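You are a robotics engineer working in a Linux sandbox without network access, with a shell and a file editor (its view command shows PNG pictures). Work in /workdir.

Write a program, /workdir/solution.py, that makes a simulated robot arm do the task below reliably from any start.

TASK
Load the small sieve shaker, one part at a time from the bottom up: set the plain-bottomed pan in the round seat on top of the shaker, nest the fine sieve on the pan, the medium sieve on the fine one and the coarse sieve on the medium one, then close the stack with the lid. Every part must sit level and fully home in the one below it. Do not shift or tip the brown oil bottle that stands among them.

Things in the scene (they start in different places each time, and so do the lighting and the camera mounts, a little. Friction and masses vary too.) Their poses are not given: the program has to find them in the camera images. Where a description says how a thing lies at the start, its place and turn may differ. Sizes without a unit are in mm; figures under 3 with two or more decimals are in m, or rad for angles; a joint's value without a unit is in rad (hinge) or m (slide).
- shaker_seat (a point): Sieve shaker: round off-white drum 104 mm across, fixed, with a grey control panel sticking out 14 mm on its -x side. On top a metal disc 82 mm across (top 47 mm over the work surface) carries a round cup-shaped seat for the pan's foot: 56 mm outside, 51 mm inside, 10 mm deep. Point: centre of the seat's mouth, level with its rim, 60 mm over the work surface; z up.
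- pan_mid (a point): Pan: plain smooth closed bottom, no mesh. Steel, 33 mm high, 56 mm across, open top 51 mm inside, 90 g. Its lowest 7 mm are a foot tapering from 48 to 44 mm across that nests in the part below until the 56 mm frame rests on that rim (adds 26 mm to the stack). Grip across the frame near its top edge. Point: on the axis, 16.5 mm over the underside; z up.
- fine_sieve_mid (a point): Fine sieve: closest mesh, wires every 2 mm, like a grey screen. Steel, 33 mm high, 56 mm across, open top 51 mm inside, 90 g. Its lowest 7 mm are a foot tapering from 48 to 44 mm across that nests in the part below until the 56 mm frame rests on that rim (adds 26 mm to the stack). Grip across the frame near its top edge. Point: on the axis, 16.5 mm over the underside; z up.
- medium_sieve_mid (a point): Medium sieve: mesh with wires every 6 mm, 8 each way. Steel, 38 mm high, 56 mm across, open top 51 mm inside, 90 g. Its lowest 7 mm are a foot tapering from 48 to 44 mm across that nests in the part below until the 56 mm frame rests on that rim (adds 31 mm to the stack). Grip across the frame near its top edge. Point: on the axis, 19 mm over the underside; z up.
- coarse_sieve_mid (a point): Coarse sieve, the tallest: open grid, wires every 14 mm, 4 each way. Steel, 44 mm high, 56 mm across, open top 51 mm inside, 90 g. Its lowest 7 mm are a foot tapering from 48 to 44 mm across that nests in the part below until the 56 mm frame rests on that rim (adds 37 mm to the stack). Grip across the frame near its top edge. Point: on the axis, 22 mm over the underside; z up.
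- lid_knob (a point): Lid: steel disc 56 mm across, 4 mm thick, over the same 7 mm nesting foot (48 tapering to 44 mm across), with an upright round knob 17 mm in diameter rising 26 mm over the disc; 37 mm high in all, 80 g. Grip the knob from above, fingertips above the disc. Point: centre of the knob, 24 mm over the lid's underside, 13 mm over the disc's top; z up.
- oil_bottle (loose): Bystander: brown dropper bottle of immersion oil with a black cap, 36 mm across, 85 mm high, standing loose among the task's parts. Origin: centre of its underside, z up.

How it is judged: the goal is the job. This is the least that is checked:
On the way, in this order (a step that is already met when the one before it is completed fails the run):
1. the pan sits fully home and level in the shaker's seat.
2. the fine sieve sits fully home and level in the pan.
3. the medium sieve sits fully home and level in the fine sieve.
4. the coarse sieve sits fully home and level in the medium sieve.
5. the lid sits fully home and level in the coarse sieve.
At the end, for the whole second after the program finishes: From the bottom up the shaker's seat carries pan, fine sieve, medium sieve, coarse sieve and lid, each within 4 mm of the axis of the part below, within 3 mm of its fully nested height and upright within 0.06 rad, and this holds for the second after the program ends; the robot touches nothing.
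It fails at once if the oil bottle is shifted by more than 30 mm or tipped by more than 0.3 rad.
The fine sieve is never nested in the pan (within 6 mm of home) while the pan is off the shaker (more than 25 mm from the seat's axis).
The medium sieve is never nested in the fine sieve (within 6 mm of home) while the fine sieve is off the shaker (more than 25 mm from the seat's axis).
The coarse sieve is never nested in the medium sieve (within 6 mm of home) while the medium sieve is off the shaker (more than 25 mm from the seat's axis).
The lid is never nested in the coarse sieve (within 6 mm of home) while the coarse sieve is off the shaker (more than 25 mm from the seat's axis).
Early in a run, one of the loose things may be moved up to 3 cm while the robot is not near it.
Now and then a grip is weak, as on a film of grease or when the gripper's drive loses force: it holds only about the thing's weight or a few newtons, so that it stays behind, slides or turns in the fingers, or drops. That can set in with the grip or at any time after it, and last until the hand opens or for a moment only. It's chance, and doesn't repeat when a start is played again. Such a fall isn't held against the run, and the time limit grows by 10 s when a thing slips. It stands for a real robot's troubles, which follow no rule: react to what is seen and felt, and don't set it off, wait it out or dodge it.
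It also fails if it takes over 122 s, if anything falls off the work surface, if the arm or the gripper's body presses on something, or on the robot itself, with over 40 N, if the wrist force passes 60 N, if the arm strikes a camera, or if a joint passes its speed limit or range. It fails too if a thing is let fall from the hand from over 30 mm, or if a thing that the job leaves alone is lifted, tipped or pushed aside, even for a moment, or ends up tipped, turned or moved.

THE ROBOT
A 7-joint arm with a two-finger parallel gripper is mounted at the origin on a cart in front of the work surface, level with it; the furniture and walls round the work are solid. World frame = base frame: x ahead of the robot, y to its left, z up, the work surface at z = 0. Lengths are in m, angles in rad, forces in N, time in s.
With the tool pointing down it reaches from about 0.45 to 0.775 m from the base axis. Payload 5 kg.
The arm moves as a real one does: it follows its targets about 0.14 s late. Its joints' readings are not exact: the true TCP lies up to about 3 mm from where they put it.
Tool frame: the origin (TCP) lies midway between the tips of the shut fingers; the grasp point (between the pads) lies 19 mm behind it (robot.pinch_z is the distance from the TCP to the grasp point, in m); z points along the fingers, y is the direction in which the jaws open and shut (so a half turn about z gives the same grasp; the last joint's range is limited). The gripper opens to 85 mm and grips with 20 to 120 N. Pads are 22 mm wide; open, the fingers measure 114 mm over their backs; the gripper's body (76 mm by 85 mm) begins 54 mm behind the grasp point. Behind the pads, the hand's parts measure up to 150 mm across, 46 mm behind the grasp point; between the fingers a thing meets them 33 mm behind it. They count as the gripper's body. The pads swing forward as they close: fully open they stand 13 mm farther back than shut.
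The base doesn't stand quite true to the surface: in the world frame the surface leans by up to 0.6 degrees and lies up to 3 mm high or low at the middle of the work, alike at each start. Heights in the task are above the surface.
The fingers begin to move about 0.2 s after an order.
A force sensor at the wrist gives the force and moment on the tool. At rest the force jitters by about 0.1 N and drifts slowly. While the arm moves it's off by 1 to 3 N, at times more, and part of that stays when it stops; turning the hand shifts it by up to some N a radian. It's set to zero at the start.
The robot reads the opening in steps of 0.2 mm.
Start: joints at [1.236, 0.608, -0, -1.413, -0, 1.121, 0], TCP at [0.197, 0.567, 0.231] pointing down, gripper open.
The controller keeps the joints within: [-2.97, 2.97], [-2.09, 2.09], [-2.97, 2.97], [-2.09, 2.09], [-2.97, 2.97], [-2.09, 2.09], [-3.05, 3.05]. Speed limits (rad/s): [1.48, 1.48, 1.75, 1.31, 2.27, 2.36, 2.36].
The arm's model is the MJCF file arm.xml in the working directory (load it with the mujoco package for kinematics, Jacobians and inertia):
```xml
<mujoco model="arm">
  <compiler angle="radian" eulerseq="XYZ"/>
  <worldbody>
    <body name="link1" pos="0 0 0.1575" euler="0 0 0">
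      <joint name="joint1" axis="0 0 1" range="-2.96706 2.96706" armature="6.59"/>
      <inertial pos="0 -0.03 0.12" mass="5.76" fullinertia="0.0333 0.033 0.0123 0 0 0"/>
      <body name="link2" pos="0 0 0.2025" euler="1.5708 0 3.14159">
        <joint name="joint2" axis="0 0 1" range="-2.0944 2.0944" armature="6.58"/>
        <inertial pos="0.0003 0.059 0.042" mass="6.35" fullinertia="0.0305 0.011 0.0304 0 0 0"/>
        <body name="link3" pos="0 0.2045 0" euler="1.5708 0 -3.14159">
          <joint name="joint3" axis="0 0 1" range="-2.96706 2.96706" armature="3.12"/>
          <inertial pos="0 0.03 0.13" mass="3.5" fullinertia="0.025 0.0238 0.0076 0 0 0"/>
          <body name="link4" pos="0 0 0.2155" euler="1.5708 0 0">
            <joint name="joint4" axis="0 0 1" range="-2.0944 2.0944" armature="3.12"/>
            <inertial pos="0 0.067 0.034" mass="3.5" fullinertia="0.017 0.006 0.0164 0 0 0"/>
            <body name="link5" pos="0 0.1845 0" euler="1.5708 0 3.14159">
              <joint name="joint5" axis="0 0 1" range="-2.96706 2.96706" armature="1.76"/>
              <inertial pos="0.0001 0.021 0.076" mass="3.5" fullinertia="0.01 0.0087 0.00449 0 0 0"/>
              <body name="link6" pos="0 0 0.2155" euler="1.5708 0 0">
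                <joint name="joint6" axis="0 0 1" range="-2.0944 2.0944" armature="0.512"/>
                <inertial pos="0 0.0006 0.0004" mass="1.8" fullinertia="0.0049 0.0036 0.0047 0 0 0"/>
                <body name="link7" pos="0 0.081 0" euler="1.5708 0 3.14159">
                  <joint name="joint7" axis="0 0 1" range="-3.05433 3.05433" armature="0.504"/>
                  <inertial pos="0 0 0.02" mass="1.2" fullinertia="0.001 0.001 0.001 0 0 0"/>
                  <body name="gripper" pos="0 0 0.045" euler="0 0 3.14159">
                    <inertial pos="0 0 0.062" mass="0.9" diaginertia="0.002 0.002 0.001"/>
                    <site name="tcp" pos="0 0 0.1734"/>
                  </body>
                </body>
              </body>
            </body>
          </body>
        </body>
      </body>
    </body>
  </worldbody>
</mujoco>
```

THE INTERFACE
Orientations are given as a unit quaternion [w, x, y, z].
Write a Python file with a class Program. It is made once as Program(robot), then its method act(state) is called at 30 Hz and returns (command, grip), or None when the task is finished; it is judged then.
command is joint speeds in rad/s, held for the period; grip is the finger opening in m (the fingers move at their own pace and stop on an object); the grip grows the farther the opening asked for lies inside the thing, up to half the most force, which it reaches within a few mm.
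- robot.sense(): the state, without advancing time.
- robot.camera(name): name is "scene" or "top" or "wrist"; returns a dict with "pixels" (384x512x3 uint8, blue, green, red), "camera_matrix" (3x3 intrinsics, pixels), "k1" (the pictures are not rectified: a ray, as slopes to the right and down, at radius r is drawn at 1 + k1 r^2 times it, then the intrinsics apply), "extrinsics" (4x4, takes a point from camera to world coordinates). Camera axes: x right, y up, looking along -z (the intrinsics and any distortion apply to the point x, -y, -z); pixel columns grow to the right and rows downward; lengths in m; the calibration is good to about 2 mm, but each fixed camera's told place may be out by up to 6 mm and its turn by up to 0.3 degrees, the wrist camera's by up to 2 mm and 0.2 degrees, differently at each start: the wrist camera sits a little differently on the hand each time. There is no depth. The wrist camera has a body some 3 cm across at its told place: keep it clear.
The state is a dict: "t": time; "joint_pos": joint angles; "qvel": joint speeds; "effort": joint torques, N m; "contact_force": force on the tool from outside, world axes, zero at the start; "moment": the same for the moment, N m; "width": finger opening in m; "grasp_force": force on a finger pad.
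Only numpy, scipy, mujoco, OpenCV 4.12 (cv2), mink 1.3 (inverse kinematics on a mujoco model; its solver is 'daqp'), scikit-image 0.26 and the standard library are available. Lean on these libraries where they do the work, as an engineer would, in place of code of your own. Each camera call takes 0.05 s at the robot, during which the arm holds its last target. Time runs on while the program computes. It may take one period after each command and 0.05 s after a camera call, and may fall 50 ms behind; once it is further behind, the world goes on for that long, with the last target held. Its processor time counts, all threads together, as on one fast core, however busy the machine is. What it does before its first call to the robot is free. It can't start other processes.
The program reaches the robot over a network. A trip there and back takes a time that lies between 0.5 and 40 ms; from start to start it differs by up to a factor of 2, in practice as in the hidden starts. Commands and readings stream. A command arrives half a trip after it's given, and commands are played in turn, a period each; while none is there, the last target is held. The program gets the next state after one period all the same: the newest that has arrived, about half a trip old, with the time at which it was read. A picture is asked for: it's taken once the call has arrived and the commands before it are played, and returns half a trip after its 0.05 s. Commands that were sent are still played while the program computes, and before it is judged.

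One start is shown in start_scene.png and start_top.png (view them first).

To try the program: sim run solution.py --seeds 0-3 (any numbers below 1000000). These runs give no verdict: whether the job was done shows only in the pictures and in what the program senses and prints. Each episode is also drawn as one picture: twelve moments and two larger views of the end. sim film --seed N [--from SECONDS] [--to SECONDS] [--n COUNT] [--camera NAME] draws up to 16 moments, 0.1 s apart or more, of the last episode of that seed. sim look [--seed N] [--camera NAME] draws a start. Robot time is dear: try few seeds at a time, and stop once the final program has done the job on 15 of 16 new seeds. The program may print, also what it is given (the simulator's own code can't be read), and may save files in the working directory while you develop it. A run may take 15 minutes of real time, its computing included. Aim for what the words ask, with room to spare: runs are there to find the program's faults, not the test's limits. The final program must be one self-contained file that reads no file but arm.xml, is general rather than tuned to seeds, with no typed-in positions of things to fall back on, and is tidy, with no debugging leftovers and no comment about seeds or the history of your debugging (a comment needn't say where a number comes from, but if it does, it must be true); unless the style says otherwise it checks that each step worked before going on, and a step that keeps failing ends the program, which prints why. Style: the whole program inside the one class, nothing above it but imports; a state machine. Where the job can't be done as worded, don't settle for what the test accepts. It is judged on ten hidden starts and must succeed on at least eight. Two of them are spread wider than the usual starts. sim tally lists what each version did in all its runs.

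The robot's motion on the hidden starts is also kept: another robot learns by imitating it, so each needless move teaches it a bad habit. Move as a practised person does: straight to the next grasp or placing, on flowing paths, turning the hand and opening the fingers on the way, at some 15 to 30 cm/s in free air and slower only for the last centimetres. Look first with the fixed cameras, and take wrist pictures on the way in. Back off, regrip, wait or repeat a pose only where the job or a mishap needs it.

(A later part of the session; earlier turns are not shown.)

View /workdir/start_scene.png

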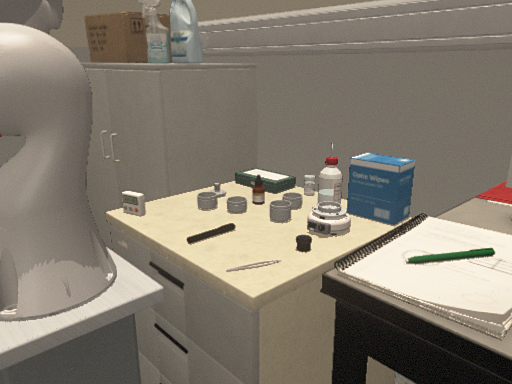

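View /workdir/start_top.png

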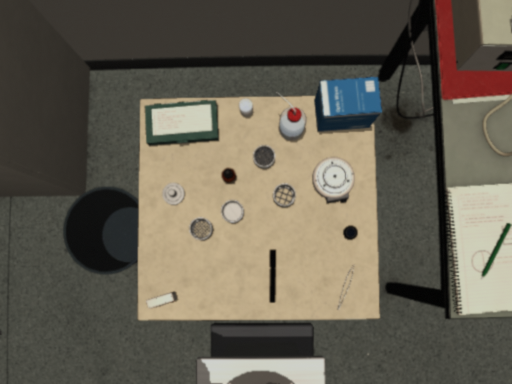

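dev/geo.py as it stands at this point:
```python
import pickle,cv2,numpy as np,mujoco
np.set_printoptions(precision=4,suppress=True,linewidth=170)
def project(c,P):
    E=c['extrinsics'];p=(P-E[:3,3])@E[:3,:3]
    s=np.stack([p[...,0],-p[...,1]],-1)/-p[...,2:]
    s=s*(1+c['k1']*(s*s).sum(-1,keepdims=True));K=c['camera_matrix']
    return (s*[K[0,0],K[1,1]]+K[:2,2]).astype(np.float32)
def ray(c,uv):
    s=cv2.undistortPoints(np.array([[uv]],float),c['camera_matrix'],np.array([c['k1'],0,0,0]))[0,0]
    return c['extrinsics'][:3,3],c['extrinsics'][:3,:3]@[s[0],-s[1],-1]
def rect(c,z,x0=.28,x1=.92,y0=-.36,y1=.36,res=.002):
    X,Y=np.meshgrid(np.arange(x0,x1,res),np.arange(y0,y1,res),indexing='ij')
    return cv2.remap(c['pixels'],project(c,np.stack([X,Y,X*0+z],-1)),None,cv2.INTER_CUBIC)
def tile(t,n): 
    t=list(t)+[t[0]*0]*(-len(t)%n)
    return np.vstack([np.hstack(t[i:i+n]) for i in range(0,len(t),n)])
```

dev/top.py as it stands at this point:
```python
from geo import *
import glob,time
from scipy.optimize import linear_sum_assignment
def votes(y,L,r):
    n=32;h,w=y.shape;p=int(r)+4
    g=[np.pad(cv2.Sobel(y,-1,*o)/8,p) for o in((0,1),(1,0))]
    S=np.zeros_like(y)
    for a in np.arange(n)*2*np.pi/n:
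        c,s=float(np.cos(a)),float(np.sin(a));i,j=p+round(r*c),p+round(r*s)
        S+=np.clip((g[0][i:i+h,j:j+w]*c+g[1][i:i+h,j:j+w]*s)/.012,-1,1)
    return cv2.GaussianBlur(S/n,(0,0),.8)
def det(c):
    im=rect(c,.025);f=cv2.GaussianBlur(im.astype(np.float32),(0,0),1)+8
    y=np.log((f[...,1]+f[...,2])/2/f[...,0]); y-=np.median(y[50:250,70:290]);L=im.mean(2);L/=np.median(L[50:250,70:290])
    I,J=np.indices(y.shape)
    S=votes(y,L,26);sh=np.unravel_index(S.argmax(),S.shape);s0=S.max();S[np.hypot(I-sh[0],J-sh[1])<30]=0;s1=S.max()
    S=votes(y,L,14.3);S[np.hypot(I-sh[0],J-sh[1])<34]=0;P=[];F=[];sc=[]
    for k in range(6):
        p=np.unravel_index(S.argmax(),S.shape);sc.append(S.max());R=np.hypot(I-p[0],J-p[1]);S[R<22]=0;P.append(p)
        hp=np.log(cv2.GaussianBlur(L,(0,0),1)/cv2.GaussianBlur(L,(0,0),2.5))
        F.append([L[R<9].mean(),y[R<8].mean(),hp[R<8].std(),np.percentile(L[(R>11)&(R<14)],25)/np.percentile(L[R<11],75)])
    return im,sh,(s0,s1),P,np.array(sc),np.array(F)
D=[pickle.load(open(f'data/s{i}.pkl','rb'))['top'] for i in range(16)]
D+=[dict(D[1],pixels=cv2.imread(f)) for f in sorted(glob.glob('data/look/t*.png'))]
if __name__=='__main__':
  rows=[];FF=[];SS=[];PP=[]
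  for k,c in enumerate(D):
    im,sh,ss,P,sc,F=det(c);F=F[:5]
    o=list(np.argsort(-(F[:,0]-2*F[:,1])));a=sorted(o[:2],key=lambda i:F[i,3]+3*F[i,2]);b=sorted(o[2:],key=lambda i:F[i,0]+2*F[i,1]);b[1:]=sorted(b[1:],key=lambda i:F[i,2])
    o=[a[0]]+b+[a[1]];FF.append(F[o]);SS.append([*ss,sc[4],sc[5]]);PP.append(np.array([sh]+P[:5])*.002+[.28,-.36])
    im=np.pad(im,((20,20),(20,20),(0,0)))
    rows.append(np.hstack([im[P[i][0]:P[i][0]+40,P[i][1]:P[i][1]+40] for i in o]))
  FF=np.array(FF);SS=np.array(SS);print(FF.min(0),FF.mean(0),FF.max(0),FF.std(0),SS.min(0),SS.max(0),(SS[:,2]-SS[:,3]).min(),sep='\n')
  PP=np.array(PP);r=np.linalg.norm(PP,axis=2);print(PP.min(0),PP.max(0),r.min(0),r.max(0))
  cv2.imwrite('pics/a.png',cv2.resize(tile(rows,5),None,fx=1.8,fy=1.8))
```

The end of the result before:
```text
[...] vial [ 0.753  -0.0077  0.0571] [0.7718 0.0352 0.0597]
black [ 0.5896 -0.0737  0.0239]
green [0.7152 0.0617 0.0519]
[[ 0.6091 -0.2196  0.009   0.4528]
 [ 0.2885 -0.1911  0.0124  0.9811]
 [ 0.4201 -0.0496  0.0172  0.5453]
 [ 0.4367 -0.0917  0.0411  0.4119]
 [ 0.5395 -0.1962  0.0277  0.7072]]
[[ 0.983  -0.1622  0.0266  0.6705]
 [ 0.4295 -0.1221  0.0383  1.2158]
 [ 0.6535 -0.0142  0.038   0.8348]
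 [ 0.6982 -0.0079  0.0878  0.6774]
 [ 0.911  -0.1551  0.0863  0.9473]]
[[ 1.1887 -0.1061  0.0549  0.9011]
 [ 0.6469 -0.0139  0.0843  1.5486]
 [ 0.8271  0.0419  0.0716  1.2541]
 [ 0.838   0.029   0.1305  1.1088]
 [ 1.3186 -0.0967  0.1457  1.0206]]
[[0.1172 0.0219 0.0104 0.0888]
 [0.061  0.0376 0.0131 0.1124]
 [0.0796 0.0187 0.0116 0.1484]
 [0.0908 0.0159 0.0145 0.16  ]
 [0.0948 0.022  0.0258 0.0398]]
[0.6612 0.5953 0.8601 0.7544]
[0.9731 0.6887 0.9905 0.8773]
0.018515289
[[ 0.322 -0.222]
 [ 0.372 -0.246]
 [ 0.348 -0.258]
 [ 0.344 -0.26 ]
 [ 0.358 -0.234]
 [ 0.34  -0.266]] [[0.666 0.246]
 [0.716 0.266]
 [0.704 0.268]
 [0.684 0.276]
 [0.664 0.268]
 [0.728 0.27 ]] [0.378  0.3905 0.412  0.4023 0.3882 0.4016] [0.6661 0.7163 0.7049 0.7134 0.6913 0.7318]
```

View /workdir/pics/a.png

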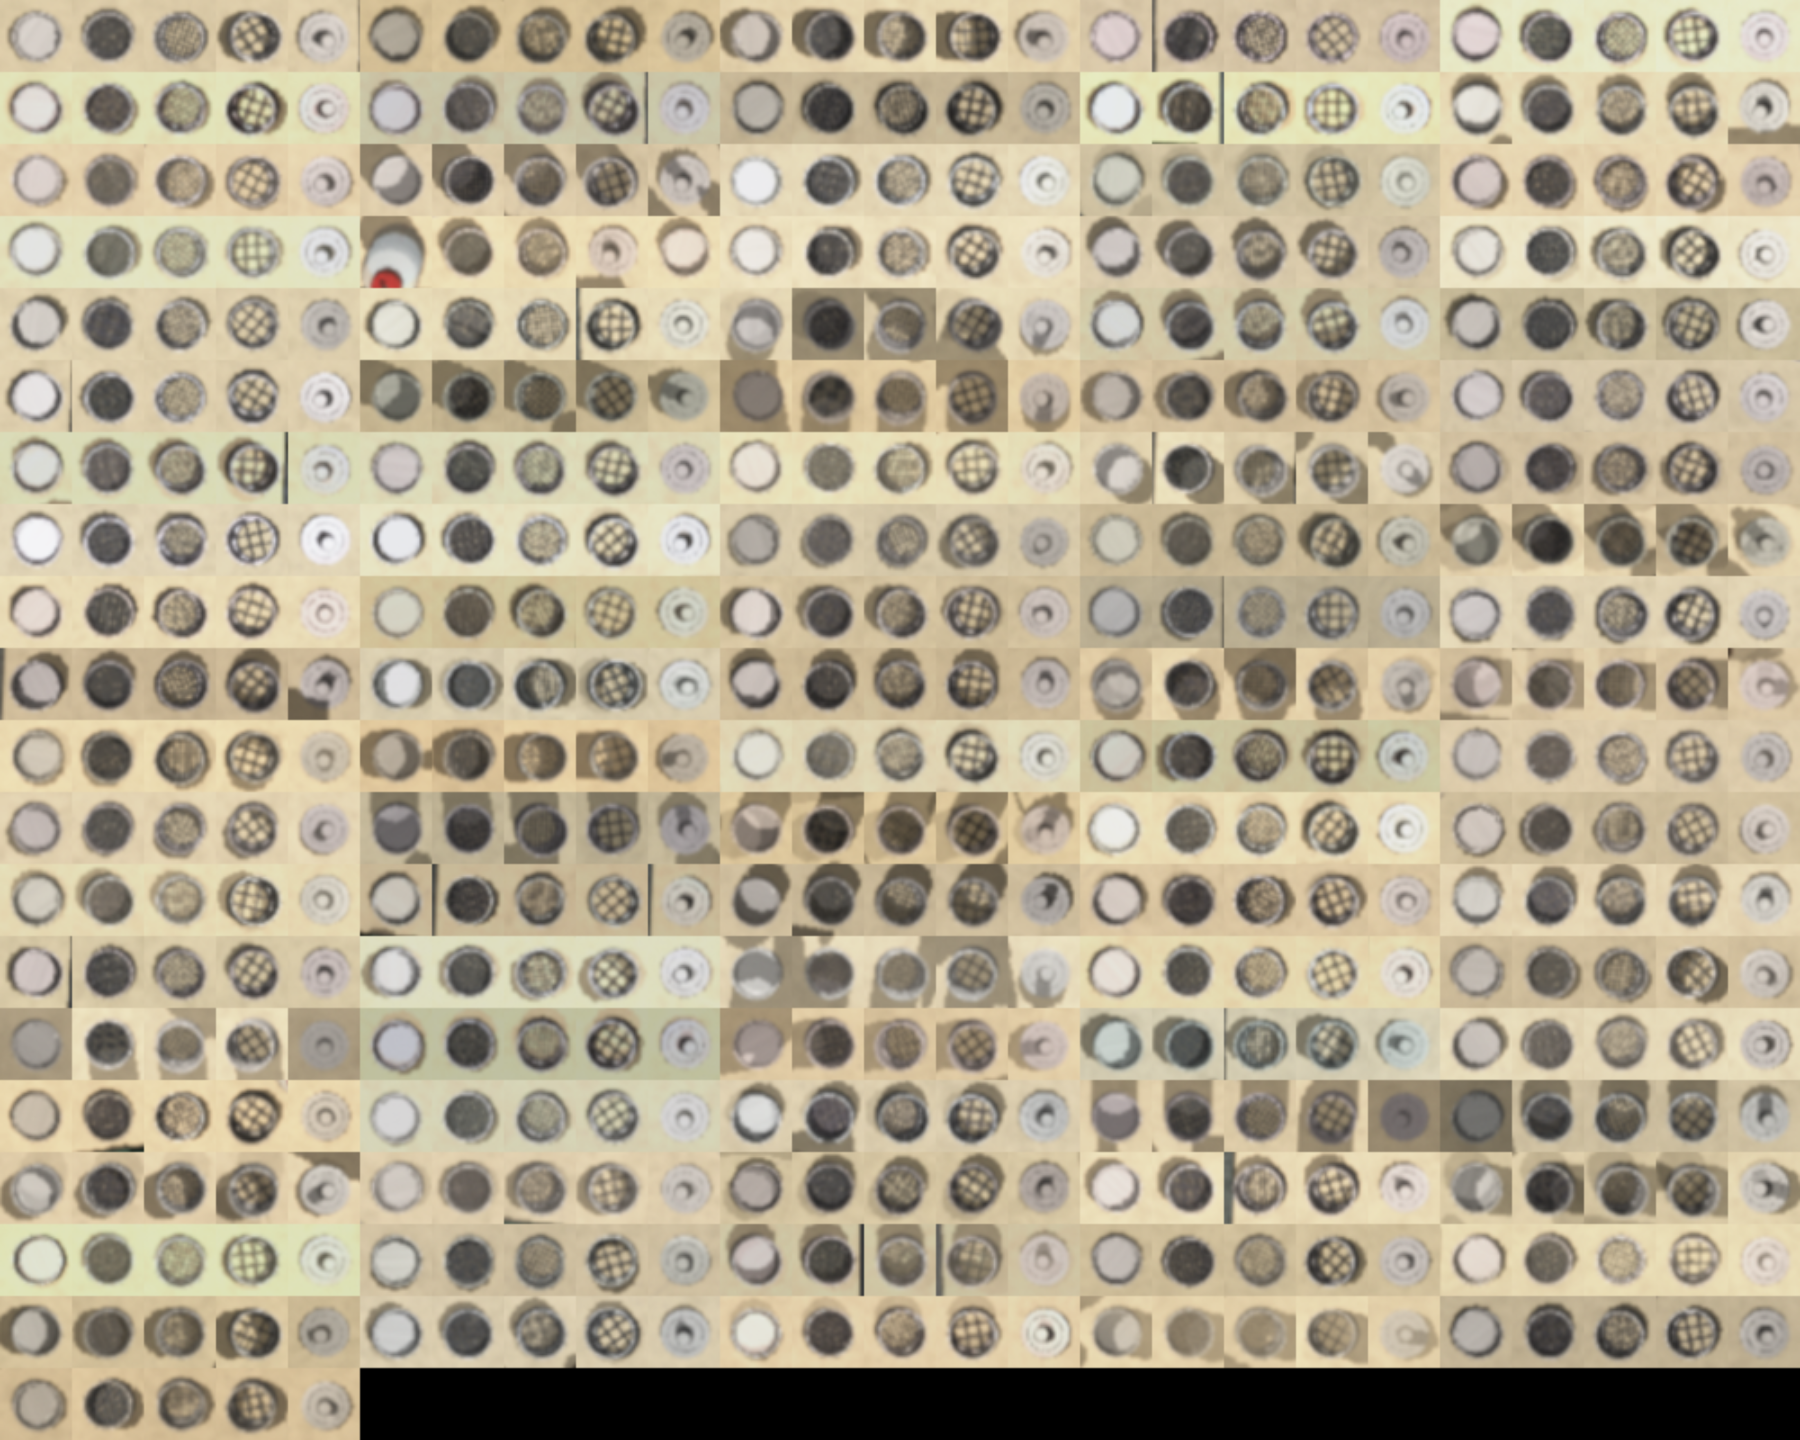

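```bash
cd /workdir; cat > dev/mkprobe.py <<'E'
src=open('dev/geo.py').read()+open('dev/top.py').read().split('D=[pickle')[0].replace('from geo import *','')
src+='''
import mink
class Program:
    def __init__(s,robot):
        s.r=robot;s.m=mujoco.MjModel.from_xml_path('arm.xml');s.c=mink.Configuration(s.m);s.k=mink.Configuration(s.m)
        s.t=mink.FrameTask('tcp','site',1.,.5);s.p=mink.PostureTask(s.m,cost=np.array([0,0,.05,0,0,0,0]));s.p.set_target(np.zeros(7))
        s.g=None;s.grip=.085;s.pics=[];s.log=[]
    def pic(s,tag):
        s.pics.append(dict(s.r.camera('wrist'),tag=tag,st=s.st,st2=s.r.sense()))
    def go(s,p,T,pics=()):
        p0=s.pos.copy();n=int(T*30)
        for i in range(1,n+1):
            u=i/n;u=u*u*(3-2*u);s.pos=p0+(np.array(p)-p0)*u;a=np.arctan2(s.pos[1],s.pos[0])
            s.t.set_target(mink.SE3.from_rotation_and_translation(mink.SO3.from_z_radians(a)@mink.SO3.from_x_radians(np.pi),s.pos));q=s.c.q.copy()
            for _ in range(2): s.c.integrate_inplace(mink.solve_ik(s.c,[s.t,s.p],1.,'daqp',1e-6),1.)
            for f,tag in pics:
                if i==int(f*n): s.pic(tag)
            yield (s.c.q-q)*30
    def main(s):
        s.c.update(s.st['joint_pos']);s.pos=s.c.get_transform_frame_to_world('tcp','site').translation()
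        im,sh,ss,P,sc,F=det(s.r.camera('top'));F=F[:5]
        o=list(np.argsort(-(F[:,0]-2*F[:,1])));a=sorted(o[:2],key=lambda i:F[i,3]+3*F[i,2]);b=sorted(o[2:],key=lambda i:F[i,0]+2*F[i,1]);b[1:]=sorted(b[1:],key=lambda i:F[i,2])
        o=[a[0]]+b+[a[1]];P=np.array([P[i] for i in o]+[sh])*.002+[.28,-.36];s.P=P
        for i in (5,4,3,2,1,0):
            yield from s.go([*P[i],.16],.5+np.linalg.norm(P[i]-s.pos[:2])/.3,[(.75,f'{i}mv')])
            yield from s.go([*P[i],.06+.03*(i==5)],.8,[(.5,f'{i}dn')])
            yield from s.go(s.pos,.5);s.pic(f'{i}st')
            if i in(0,4):
                yield from s.go([*P[i],.014+.004*(i==4)],.8);s.grip=0.
                yield from s.go(s.pos,1.1);s.pic(f'{i}grip')
                if i: 
                    s.grip=.085;yield from s.go(s.pos,.6)
            yield from s.go([*P[i],.16],.8)
        yield from s.go([*P[5],.11],1.5,[(.6,'c1'),(.8,'c2')])
        yield from s.go(s.pos,.4);s.pic('c3')
        yield from s.go([*P[5],.082],.6);yield from s.go(s.pos,.4);s.pic('c4')
        f0=s.st['contact_force'][2]
        while s.st['contact_force'][2]-f0<3 and s.pos[2]>.06: yield from s.go(s.pos-[0,0,.0003],.034)
        yield from s.go(s.pos,.6);s.pic('c5')
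    def act(s,st):
        s.st=st
        if s.g is None:s.g=s.main()
        v=next(s.g,None)
        s.k.update(st['joint_pos']);s.log.append(np.r_[st['t'],s.pos,s.k.get_transform_frame_to_world('tcp','site').translation(),st['contact_force'],st['width'],st['grasp_force'],s.grip])
        if v is None:
            pickle.dump((s.P,s.pics,np.array(s.log)),open('data/probe.pkl','wb'));return None
        return v,s.grip
'''
open('dev/probe.py','w').write(src)
E
python dev/mkprobe.py; for s in 11 12; do sim run dev/probe.py --seeds $s; mv data/probe.pkl data/probe$s.pkl; done
cat > dev/c.py <<'E'
from geo import *
for s in (11,12):
    P,pics,log=pickle.load(open(f'data/probe{s}.pkl','rb'))
    t=[cv2.putText(p['pixels'].copy(),p['tag'],(5,20),0,.7,(0,0,255),2) for p in pics if p['tag'][1:]!='mv' or p['tag']=='2mv']
    cv2.imwrite(f'pics/p{s}.png',tile(t,4))
E
python dev/c.py; python -c "import matplotlib"
```

View /workdir/pics/p11.png

View /workdir/pics/p12.png

```text
seed 11: ran (33.6 s)
  peaks (forces smoothed over 0.04 s; joint_speed as a share of its limit): {'wrist_N': 39.87, 'joint_speed': 0.61}
seed 11 drawn, picture: /workdir/pics/film_19_11.png
1 run
seed 12: ran (33.77 s)
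  peaks (forces smoothed over 0.04 s; joint_speed as a share of its limit): {'wrist_N': 29.99, 'joint_speed': 0.53}
seed 12 drawn, picture: /workdir/pics/film_20_12.png
1 run
Traceback (most recent call last):
  File "<string>", line 1, in <module>
    import matplotlib
ModuleNotFoundError: No module named 'matplotlib'
```

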